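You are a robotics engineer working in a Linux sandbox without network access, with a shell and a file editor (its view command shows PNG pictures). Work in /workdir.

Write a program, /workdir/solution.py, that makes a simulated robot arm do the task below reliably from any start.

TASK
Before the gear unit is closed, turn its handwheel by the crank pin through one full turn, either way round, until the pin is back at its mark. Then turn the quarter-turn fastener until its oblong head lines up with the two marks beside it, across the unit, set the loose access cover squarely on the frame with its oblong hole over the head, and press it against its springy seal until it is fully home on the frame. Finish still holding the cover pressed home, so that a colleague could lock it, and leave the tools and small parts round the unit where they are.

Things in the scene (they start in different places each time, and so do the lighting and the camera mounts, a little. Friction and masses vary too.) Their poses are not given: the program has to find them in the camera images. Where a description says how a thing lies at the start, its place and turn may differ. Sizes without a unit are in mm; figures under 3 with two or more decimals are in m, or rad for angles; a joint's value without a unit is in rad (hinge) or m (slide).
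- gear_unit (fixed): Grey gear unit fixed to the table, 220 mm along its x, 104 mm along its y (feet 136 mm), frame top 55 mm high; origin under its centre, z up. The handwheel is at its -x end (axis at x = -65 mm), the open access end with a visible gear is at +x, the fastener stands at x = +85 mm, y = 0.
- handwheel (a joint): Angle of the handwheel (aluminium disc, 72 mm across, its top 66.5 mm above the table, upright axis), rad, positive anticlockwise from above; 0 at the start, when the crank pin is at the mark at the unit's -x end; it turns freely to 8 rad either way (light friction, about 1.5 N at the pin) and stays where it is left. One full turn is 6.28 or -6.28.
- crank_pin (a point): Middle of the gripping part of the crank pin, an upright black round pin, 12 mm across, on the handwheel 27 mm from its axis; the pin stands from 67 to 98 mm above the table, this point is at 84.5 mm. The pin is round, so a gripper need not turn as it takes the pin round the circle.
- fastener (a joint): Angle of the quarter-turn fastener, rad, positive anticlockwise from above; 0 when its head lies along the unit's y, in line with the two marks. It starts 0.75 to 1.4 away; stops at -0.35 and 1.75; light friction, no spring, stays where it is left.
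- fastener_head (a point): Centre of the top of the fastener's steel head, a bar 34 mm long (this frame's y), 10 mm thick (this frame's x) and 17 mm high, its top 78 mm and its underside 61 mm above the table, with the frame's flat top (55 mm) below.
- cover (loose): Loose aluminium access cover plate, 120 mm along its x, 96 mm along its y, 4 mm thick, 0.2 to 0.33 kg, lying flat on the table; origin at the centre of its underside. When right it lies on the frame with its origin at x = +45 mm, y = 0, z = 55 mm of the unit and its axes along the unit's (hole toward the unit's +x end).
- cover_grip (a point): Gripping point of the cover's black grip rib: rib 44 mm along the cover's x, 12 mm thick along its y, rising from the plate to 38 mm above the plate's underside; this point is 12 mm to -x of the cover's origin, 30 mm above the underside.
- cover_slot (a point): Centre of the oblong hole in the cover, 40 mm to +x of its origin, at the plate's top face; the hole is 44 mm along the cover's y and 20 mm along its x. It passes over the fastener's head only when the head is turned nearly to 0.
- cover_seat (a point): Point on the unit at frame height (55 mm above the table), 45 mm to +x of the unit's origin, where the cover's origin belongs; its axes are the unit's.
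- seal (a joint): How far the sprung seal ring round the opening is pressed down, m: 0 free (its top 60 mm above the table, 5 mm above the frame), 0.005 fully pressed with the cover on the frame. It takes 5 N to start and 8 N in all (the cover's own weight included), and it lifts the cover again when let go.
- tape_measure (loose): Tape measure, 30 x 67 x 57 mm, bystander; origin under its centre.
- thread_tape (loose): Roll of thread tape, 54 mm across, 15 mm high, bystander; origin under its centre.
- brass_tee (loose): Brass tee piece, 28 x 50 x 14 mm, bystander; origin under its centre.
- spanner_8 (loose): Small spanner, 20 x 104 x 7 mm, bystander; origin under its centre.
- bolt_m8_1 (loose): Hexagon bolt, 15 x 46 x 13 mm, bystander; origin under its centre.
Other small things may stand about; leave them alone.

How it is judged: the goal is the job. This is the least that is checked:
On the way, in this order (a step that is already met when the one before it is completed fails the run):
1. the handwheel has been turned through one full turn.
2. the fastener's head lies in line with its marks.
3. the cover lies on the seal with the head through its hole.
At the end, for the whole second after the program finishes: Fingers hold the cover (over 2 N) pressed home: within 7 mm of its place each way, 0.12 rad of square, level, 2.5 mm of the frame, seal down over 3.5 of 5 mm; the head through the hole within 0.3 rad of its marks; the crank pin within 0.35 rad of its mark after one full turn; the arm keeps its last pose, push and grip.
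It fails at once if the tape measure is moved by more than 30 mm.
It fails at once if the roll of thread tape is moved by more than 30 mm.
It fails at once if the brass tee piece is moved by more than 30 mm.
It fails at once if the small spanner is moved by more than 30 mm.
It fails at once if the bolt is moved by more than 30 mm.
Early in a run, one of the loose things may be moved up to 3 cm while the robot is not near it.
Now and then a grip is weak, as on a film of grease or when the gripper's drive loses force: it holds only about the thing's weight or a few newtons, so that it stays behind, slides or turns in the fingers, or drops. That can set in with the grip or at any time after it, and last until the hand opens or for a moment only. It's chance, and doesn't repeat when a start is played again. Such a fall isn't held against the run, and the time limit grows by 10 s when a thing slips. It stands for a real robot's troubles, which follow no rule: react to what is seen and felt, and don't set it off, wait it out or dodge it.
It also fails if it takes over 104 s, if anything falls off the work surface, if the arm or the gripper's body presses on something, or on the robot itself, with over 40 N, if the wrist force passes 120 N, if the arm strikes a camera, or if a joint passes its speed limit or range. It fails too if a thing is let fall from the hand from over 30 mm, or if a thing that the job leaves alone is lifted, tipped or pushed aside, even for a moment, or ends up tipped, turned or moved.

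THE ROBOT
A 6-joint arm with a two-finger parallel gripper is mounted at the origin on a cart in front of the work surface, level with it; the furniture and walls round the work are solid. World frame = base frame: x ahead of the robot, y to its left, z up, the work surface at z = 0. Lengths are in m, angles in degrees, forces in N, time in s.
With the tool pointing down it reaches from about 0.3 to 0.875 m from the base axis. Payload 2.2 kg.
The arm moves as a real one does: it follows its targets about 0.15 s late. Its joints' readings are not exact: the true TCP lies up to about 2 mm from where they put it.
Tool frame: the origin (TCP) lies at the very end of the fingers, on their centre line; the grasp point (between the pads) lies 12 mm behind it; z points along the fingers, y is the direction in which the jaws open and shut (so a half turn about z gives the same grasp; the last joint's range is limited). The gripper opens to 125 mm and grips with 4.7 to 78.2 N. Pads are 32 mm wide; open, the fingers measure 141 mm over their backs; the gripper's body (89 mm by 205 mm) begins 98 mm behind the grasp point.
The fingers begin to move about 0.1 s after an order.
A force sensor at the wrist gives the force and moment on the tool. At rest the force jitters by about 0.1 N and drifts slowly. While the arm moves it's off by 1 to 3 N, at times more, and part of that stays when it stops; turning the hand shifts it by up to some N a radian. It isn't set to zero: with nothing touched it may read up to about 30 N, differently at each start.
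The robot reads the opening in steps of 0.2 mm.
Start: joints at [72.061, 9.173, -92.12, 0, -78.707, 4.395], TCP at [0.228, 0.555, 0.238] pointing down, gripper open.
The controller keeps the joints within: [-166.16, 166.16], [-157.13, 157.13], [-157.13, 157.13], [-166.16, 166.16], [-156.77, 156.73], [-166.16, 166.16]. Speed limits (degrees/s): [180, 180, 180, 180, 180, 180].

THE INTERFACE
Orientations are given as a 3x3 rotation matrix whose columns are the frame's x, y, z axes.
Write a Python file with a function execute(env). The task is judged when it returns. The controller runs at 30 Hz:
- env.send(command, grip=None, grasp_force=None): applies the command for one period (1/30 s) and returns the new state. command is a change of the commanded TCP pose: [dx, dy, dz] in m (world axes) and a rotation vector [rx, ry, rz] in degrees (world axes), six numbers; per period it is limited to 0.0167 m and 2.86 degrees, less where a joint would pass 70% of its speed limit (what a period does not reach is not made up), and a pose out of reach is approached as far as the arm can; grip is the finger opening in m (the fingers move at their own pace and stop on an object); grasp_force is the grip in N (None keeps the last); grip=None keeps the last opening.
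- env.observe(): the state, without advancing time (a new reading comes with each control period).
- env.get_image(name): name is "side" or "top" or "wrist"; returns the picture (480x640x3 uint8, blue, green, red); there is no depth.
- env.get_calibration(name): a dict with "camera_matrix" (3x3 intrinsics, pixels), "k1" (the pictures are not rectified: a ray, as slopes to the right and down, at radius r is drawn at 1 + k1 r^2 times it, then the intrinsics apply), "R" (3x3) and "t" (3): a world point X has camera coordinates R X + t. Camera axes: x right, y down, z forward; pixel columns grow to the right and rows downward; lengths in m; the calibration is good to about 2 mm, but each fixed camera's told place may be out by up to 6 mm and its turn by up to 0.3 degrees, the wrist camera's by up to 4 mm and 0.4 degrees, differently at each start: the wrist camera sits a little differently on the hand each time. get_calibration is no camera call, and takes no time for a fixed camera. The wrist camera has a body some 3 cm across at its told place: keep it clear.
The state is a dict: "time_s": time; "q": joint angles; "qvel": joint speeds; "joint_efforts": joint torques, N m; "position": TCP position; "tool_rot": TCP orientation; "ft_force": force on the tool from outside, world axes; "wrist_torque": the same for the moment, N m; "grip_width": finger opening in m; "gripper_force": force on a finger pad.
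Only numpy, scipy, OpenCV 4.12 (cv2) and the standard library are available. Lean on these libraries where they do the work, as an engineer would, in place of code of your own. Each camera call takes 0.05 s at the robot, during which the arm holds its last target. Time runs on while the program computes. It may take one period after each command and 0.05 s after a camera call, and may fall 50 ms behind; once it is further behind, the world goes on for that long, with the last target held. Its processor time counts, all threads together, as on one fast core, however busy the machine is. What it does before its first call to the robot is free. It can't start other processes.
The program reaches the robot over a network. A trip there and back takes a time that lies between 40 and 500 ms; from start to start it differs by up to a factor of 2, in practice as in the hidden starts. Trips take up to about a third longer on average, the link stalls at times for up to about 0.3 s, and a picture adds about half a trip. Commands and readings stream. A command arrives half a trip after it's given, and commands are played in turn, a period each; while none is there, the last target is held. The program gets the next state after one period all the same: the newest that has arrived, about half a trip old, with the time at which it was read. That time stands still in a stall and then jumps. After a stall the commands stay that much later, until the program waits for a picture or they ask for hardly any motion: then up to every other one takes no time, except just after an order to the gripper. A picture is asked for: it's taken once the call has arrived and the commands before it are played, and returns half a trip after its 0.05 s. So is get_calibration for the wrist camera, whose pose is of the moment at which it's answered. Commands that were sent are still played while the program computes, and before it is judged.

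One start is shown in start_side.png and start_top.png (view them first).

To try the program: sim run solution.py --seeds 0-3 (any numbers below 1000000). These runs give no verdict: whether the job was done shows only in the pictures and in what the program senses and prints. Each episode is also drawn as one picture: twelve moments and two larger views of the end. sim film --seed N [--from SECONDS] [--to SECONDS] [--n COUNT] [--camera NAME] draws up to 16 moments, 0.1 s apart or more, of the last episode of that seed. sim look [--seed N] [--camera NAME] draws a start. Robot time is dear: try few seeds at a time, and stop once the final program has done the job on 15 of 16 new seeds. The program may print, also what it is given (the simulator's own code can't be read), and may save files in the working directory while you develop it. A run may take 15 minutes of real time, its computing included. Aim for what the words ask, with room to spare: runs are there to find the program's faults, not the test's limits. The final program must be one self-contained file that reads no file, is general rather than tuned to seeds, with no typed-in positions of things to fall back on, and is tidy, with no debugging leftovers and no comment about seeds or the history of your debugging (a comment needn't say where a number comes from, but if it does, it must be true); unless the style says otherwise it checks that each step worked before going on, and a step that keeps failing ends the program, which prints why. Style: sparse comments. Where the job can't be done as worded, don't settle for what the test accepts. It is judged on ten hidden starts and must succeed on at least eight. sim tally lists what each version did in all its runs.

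View /workdir/start_side.png

View /workdir/start_top.png

```bash
cd /workdir; ls -la; sim --help; sim run --help; sim look --help; sim film --help; nproc; python3 -V
```

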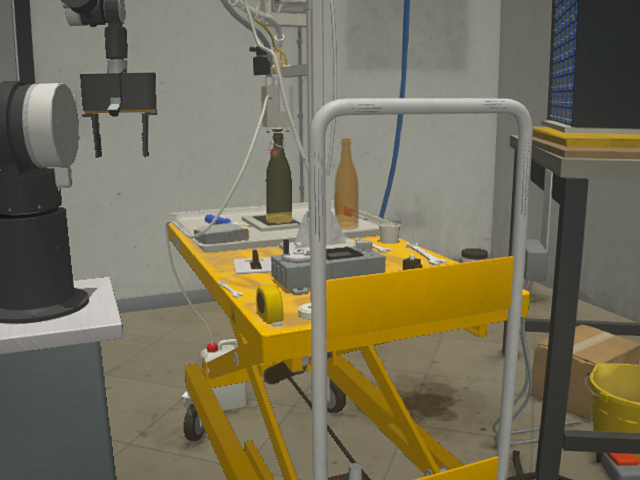

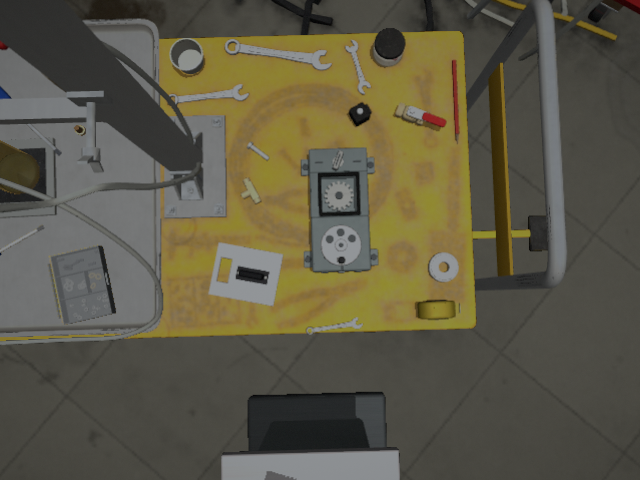

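```text
total 708
drwxr-xr-x  3 agent agent   4096 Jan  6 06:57 .
drwxr-xr-x 23 root  root    4096 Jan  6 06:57 ..
drwxr-xr-x  2 agent agent   4096 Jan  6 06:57 pics
-rw-r--r--  1 agent agent 375158 Jan  1  1970 start_side.png
-rw-r--r--  1 agent agent 334013 Jan  1  1970 start_top.png
usage: sim [-h] {run,look,film,tally} ...

positional arguments:
  {run,look,film,tally}

options:
  -h, --help            show this help message and exit
usage: sim run [-h] [--seeds SEEDS] [--film] program

positional arguments:
  program

options:
  -h, --help     show this help message and exit
  --seeds SEEDS
  --film
usage: sim look [-h] [--seed SEED] [--camera CAMERA]

options:
  -h, --help       show this help message and exit
  --seed SEED
  --camera CAMERA
usage: sim film [-h] [--seed SEED] [--from START] [--to STOP] [--n N]
                [--camera CAMERA]

options:
  -h, --help       show this help message and exit
  --seed SEED
  --from START
  --to STOP
  --n N
  --camera CAMERA
4
Python 3.13.15
```

```bash
cd /workdir; for s in 0 1 2 3 4 5; do sim look --seed $s --camera top; done; sim look --seed 0 --camera wrist; sim look --seed 1; ls pics; sim tally
```

```text
picture: /workdir/pics/look_1.png
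picture: /workdir/pics/look_2.png
picture: /workdir/pics/look_3.png
picture: /workdir/pics/look_4.png
picture: /workdir/pics/look_5.png
picture: /workdir/pics/look_6.png
picture: /workdir/pics/look_7.png
picture: /workdir/pics/look_8.png
look_1.png
look_2.png
look_3.png
look_4.png
look_5.png
look_6.png
look_7.png
look_8.png
no runs yet
```

```bash
cd /workdir; python3 -c "
import cv2,numpy as np
I=[cv2.imread(f'pics/look_{i}.png') for i in range(1,9)]
print([i.shape for i in I])
cv2.imwrite('m.png',np.vstack([np.hstack(I[0:3]),np.hstack(I[3:6])]))
"
```

View /workdir/m.png

View /workdir/pics/look_7.png

View /workdir/pics/look_8.png

```text
[(480, 640, 3), (480, 640, 3), (480, 640, 3), (480, 640, 3), (480, 640, 3), (480, 640, 3), (480, 640, 3), (480, 640, 3)]
```

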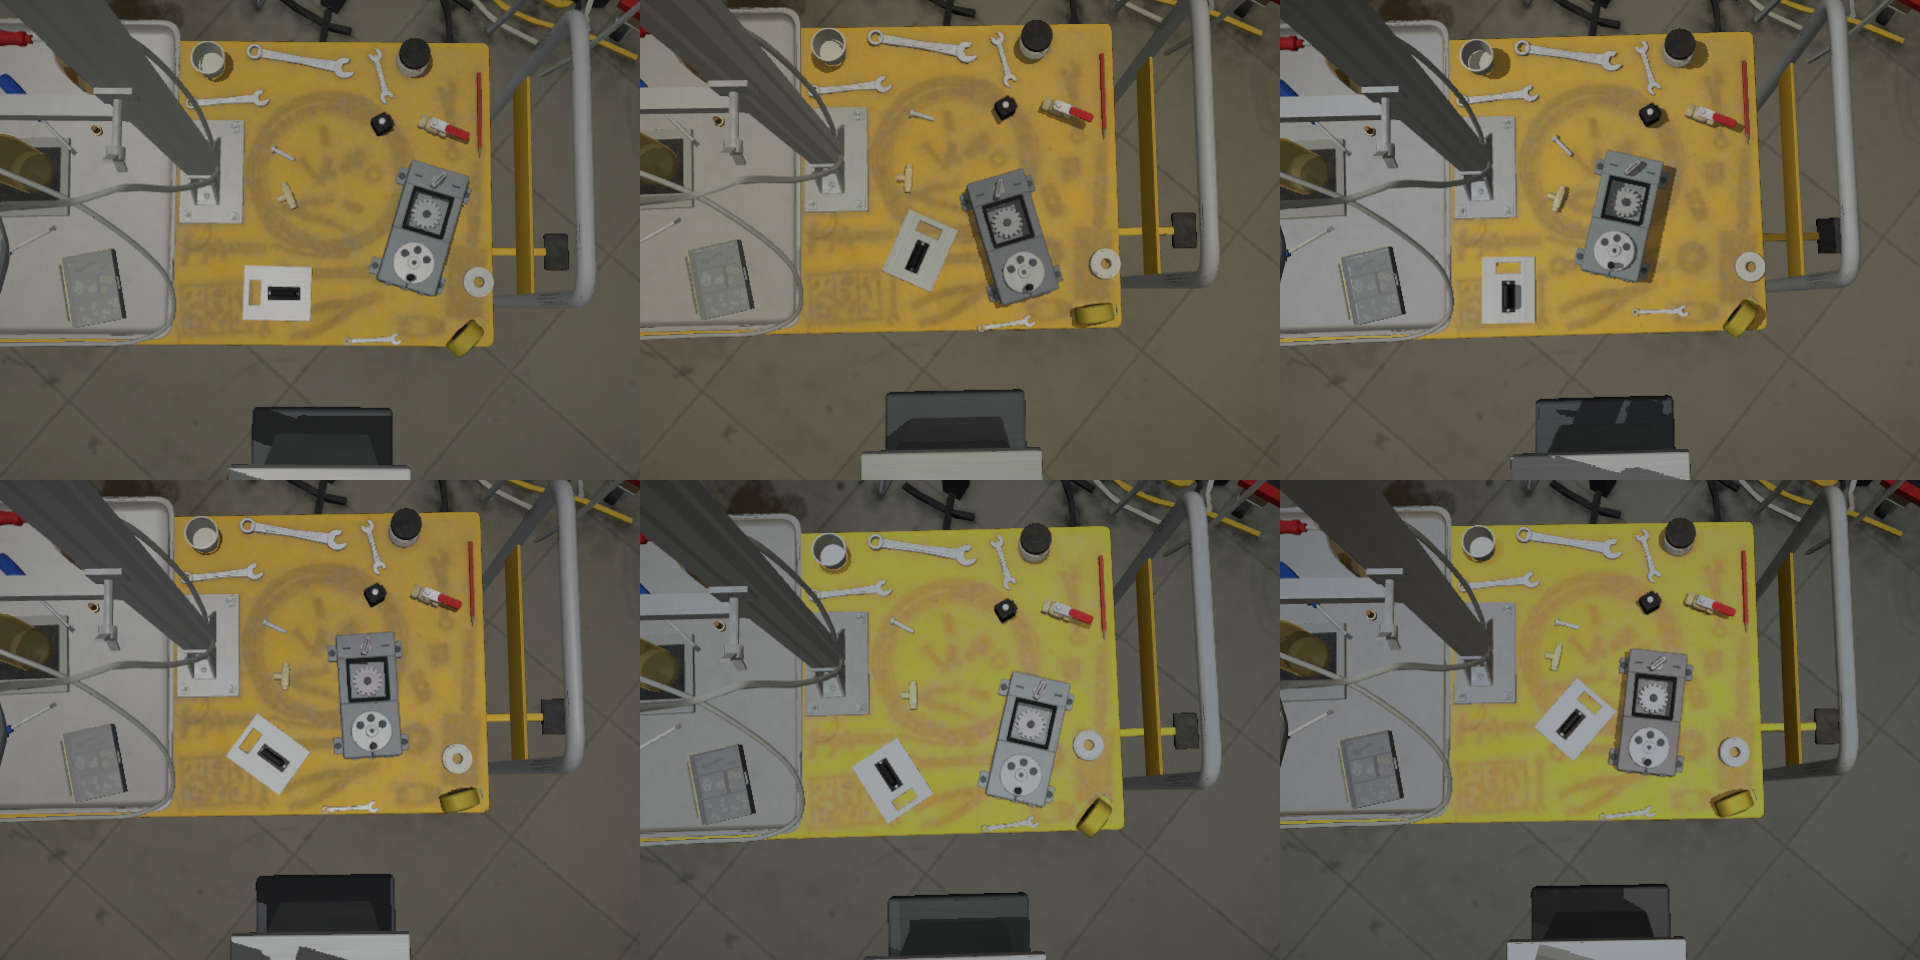

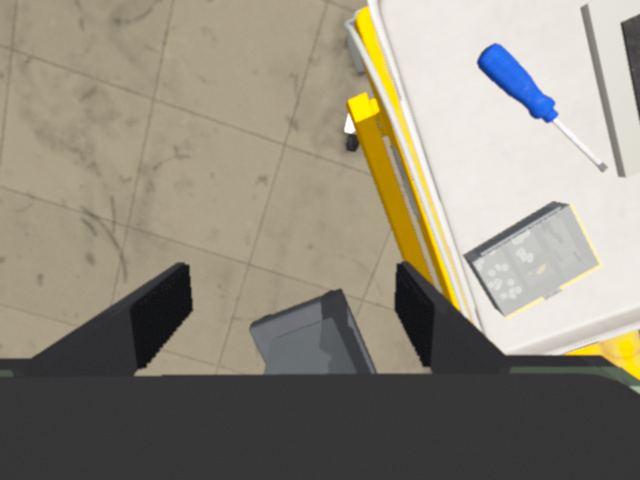

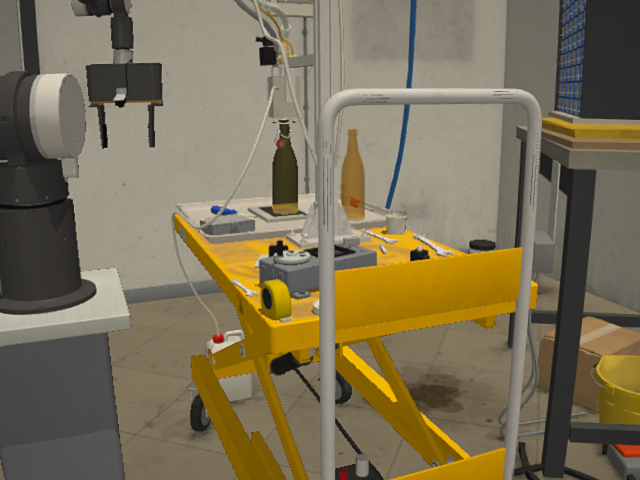

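```bash
cd /workdir; mkdir -p dev; cat > dev/p0.py <<'E'
import numpy as np, cv2, pickle
np.set_printoptions(precision=4,suppress=True)
def execute(env):
    s=env.observe(); print(s)
    D={}
    for n in ('top','side','wrist'):
        c=env.get_calibration(n); print(n,c, -np.array(c['R']).T@np.array(c['t']), env.observe()['time_s'])
        D[n]=(c,env.get_image(n)); print(env.observe()['time_s'])
    R=np.array(s['tool_rot']);p=np.array(s['position']);c=D['wrist'][0]
    print('cam in tool',R.T@np.array(c['R']).T, R.T@(-np.array(c['R']).T@np.array(c['t'])-p))
    pickle.dump((s,D),open('/workdir/dev/p0.pkl','wb'))
E
sim run dev/p0.py --seeds 0
```

```text
seed 0: ran (2.07 s)
  peaks (forces smoothed over 0.04 s; joint_speed as a share of its limit): {'wrist_N': 0.84, 'joint_speed': 0.0}
  printed:
    {'time_s': 0.0, 'q': array([ 72.0642,   9.5271, -92.6881,   0.1348, -78.6907,   4.3919]), 'qvel': array([ 0.0114,  0.3498, -0.7383,  0.0787, -0.2363,  0.0007]), 'joint_efforts': array([  0.0156, -39.722 ,  29.9223,  -1.808 ,  -0.1304,   0.0076]), 'position': array([0.2254, 0.55  , 0.2294]), 'tool_rot': array([[ 0.3803,  0.9248, -0.0071],
           [ 0.9247, -0.3804, -0.0143],
           [-0.0159, -0.0011, -0.9999]]), 'ft_force': array([  3.7797,   7.3101, -12.2474]), 'wrist_torque': array([ 0.1828, -0.2269, -0.0781]), 'gripper_force': 0.0, 'grip_width': 0.12509499999999998}
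    top {'camera_matrix': array([[768.7569,   0.    , 330.1148],
           [  0.    , 768.7569, 222.9556],
           [  0.    ,   0.    ,   1.    ]]), 'k1': 0.026186897369760626, 'R': array([[ 0.0027, -1.    ,  0.0018],
           [-0.9942, -0.0028, -0.1079],
           [ 0.1079, -0.0015, -0.9942]]), 't': array([-0.018,  0.58 ,  1.331])} [ 0.433  -0.0143  1.3858] 0.0
    0.1667
    side {'camera_matrix': array([[621.2887,   0.    , 320.6966],
           [  0.    , 621.2887, 239.961 ],
           [  0.    ,   0.    ,   1.    ]]), 'k1': -0.11402875299095808, 'R': array([[ 0.9231, -0.384 , -0.0228],
           [-0.1001, -0.1827, -0.9781],
           [ 0.3714,  0.9051, -0.2071]]), 't': array([-0.5307,  0.1273,  1.1602])} [ 0.0717 -1.2306  0.3527] 0.1667
    0.3833
    wrist {'camera_matrix': array([[349.2843,   0.    , 319.6754],
           [  0.    , 349.2843, 240.5904],
           [  0.    ,   0.    ,   1.    ]]), 'k1': 0.011184049962236237, 'R': array([[ 0.9244, -0.3813, -0.0023],
           [-0.3688, -0.8955,  0.249 ],
           [-0.0971, -0.2294, -0.9685]]), 't': array([-0.0151,  0.5438,  0.5864])} [0.2714 0.6157 0.4324] 0.5083
    0.725
    cam in tool [[-0.0011 -0.9723 -0.2336]
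     [ 1.     -0.0007 -0.0015]
     [ 0.0013 -0.2336  0.9723]] [ 0.075   0.0174 -0.2042]
1 run
```

```bash
cd /workdir; cat > dev/tri.py <<'E'
import pickle,cv2,numpy as np
np.set_printoptions(precision=3,suppress=True)
s,D=pickle.load(open('dev/p0.pkl','rb'))
cv2.imwrite('m.png',cv2.resize(np.hstack([D['top'][1],D['side'][1]]),None,fx=1.5,fy=1.5,interpolation=cv2.INTER_CUBIC))
E
python3 dev/tri.py
```

View /workdir/m.png

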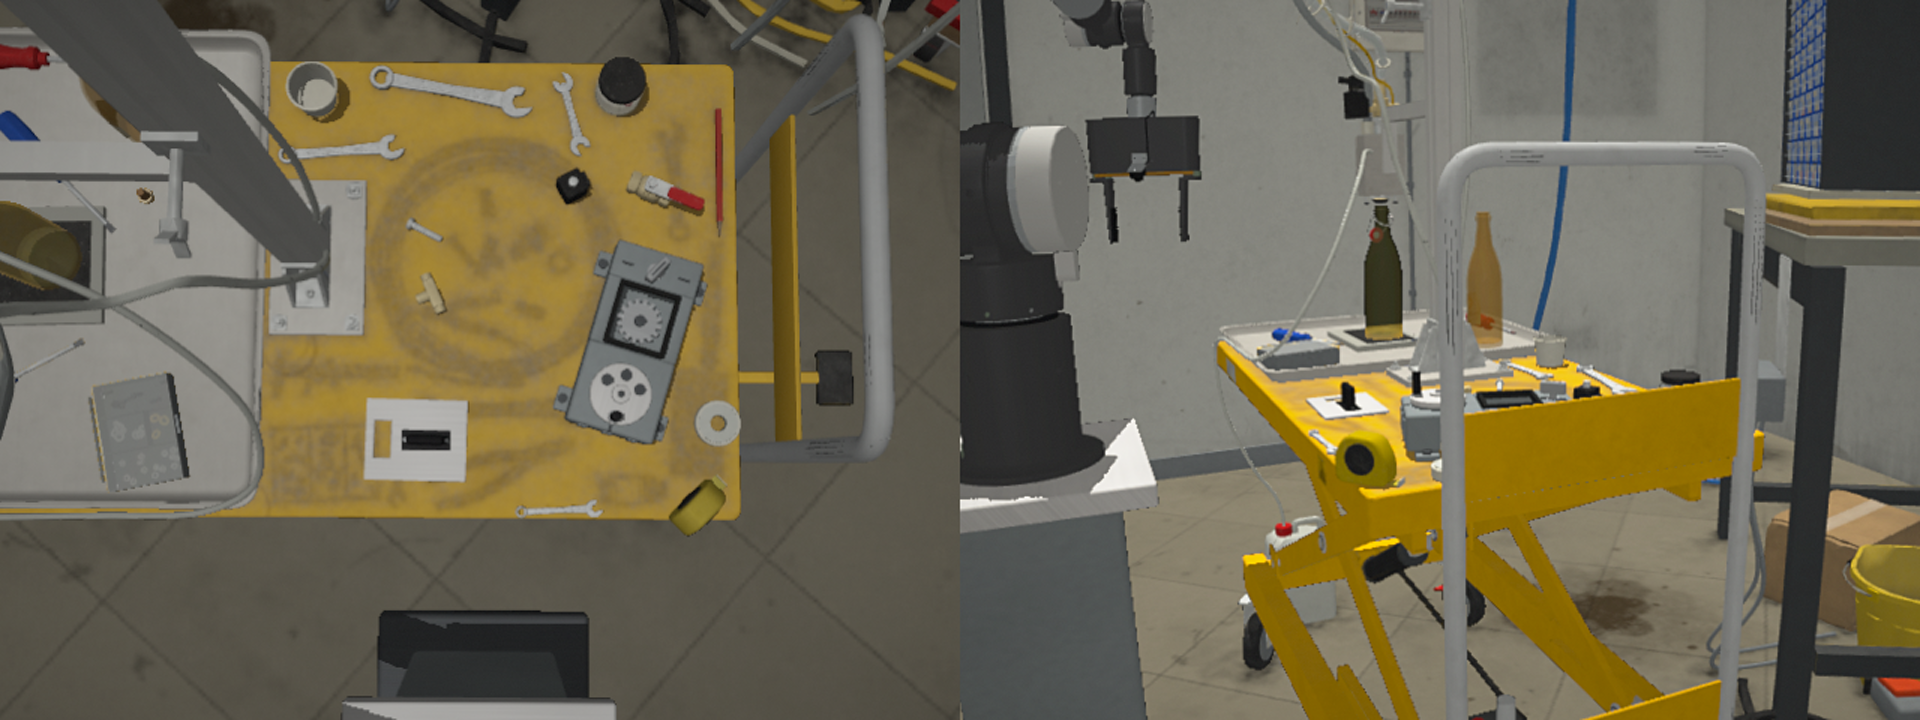

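```bash
cd /workdir; cat >> dev/tri.py <<'E'
def ray(c,u):
    K=c['camera_matrix'];p=cv2.undistortPoints(np.array([[u]],float),K,np.array([c['k1'],0,0,0]))[0,0]
    return -c['R'].T@c['t'],c['R'].T@np.r_[p,1]
def tri(a,b):
    o1,d1=ray(D['top'][0],np.array(a)/1.5);o2,d2=ray(D['side'][0],(np.array(b)-[960,0])/1.5)
    t=np.linalg.lstsq(np.c_[d1,-d2],o2-o1,rcond=None)[0];return o1+t[0]*d1,o2+t[1]*d2
def pl(a,z):
    o,d=ray(D['top'][0],np.array(a)/1.5);return o+d*(z-o[2])/d[2]
print('handle',tri((875,440),(1462,160)),tri((868,30),(1745,160)))
print('plate',tri((797,118),(1738,380)))
print('cam',tri((175,240),(1352,100)))
for a in[(310,250),(365,335),(365,182),(738,518),(733,66),(260,450),(415,440),(640,320)]:print(a,pl(a,0))
for a in [(250,420),(200,360),(100,305),(0,255)]:
  for b in [(1290,335),(1310,295),(1335,245),(1365,160)]:
    p,q=tri(a,b);print(a,b,p,np.linalg.norm(p-q).round(3))
E
python3 dev/tri.py
cat > dev/p1.py <<'E'
import numpy as np, cv2, pickle
from scipy.spatial.transform import Rotation as Ro
np.set_printoptions(precision=4,suppress=True,linewidth=200)
def down(y):
    y=np.radians(y);c,s=np.cos(y),np.sin(y);return np.array([[c,s,0],[s,-c,0],[0,0,-1.]])
def execute(env):
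    L=[];S=[]
    s=env.observe()
    for i in range(20): s=env.send(np.zeros(6)); L.append((s,None))
    st={'p':s['position'].copy(),'R':s['tool_rot'].copy()}
    print(s['position'],s['q'])
    def snap(n):
        im=env.get_image(n);c=env.get_calibration(n);s=env.send(np.zeros(6));S.append((n,im,c,s,st['p'].copy()))
        if n=='wrist':
            R=s['tool_rot'];print(s['time_s'],'cam',R.T@(-c['R'].T@c['t']-s['position']),Ro.from_matrix(R.T@c['R'].T).as_euler('xyz',degrees=True))
    def go(p,y,T,grip=None):
        n=int(T*30);d=np.array(p)-st['p'];w=Ro.from_matrix(down(y)@st['R'].T).as_rotvec(degrees=True)
        u=np.linspace(0,1,n+1);u=u*u*(3-2*u);p0=st['p']
        for k,a in enumerate(np.diff(u)):
            s=env.send(np.r_[d*a,w*a],grip=grip);L.append((s,p0+d*u[k+1]))
        st['p']=np.array(p);st['R']=down(y)
        for i in range(30):
            s=env.send(np.zeros(6));L.append((s,st['p']))
        print(s['time_s'],'err',(s['position']-p)*1e3,Ro.from_matrix(s['tool_rot']@down(y).T).as_rotvec(degrees=True),s['ft_force'],s['q'])
    snap('top');snap('wrist')
    go([.33,.22,.22],30,1.5)
    go([.47,.06,.16],0,1.2);snap('wrist')
    go([.47,.07,.08],0,.8);snap('wrist')
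    go([.52,-.17,.16],0,1.5);snap('wrist');snap('side');snap('top')
    go([.54,-.17,.125],-15,.8,.04);snap('wrist')
    go([.58,-.14,.125],-90,1.5,.012);snap('wrist');snap('side')
    pickle.dump((L,S),open('/workdir/dev/p1.pkl','wb'))
E
sim run dev/p1.py --seeds 0
```

```text
handle (array([ 0.452, -0.354,  0.355]), array([ 0.458, -0.357,  0.356])) (array([ 0.828, -0.359,  0.356]), array([ 0.822, -0.354,  0.352]))
plate (array([ 0.825, -0.363,  0.091]), array([ 0.82 , -0.359,  0.088]))
cam (array([0.609, 0.243, 0.466]), array([0.539, 0.265, 0.459]))
(310, 250) [0.686 0.209 0.   ]
(365, 335) [0.582 0.141 0.   ]
(365, 182) [0.771 0.144 0.   ]
(738, 518) [ 0.365 -0.305  0.   ]
(733, 66) [ 0.918 -0.31   0.   ]
(260, 450) [0.444 0.264 0.   ]
(415, 440) [0.456 0.079 0.   ]
(640, 320) [ 0.602 -0.192  0.   ]
(250, 420) (1290, 335) [0.477 0.26  0.078] 0.06
(250, 420) (1310, 295) [0.475 0.246 0.145] 0.025
(250, 420) (1335, 245) [0.472 0.229 0.228] 0.017
(250, 420) (1365, 160) [0.467 0.2   0.363] 0.066
(200, 360) (1290, 335) [0.546 0.321 0.069] 0.114
(200, 360) (1310, 295) [0.54  0.304 0.138] 0.074
(200, 360) (1335, 245) [0.532 0.282 0.223] 0.026
(200, 360) (1365, 160) [0.521 0.247 0.362] 0.03
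(100, 305) (1290, 335) [0.611 0.444 0.05 ] 0.15
(100, 305) (1310, 295) [0.601 0.418 0.124] 0.105
(100, 305) (1335, 245) [0.589 0.387 0.214] 0.052
(100, 305) (1365, 160) [0.57  0.337 0.362] 0.011
(0, 255) (1290, 335) [0.673 0.569 0.033] 0.182
(0, 255) (1310, 295) [0.659 0.535 0.111] 0.132
(0, 255) (1335, 245) [0.642 0.494 0.207] 0.073
(0, 255) (1365, 160) [0.614 0.427 0.363] 0.004
seed 0: ran (18.61 s)
  peaks (forces smoothed over 0.04 s; joint_speed as a share of its limit): {'wrist_N': 1.82, 'joint_speed': 0.44}
  printed:
    [0.2253 0.5498 0.2291] [ 72.0598   9.5379 -92.7063   0.1364 -78.6949   4.3931]
    1.25 cam [ 0.0751  0.0173 -0.2046] [-13.4742  -0.0752  90.0535]
    3.7417 err [2.4273 5.1921 9.1188] [ 0.4146 -0.8271  0.0303] [  7.5846   4.9414 -12.5568] [  40.9106  -20.7984 -120.8599   -0.2323  -79.0419   10.9227]
    5.9417 err [2.6331 5.2012 9.3802] [-0.0714 -0.9483  0.0384] [  9.4347   1.8194 -12.5802] [  13.6234   -6.515  -115.6722   -0.3113  -69.9382   13.6894]
    6.3167 cam [ 0.0751  0.0173 -0.2046] [-13.4724  -0.0731  90.0536]
    8.1167 err [2.6889 5.2114 9.4012] [-0.0586 -0.9518  0.0247] [  9.4666   1.867  -12.432 ] [  14.797    -1.1066 -119.7759   -0.3443  -60.4258   14.9399]
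    8.4917 cam [ 0.0751  0.0173 -0.2046] [-13.4738  -0.0733  90.0523]
    10.9917 err [2.642  5.3191 9.3534] [-0.0565 -0.9463  0.0345] [  9.2556   1.9516 -12.5361] [ -12.7906    3.6892 -105.6145    0.1649  -69.7611  -12.8808]
    11.3667 cam [ 0.0751  0.0173 -0.2046] [-13.4739  -0.0755  90.0542]
    13.675 err [2.7969 5.2143 9.5463] [-0.3075 -0.9164  0.0289] [  9.4338  -0.038  -12.3545] [ -12.1667    8.1395 -104.7591   -0.1172  -66.1408    2.8509]
    14.0583 cam [ 0.0751  0.0173 -0.2046] [-13.4726  -0.0742  90.0549]
    16.5583 err [2.5266 5.2095 9.059 ] [-0.9418  0.0886  0.0223] [  3.7569  -6.5579 -12.5187] [ -7.9979  13.0632 -99.2654  -1.0218 -67.6311  82.3683]
    16.9333 cam [ 0.0751  0.0173 -0.2046] [-13.4724  -0.0704  90.0574]
seed 0 drawn, picture: /workdir/pics/film_2_0.png
1 run
```

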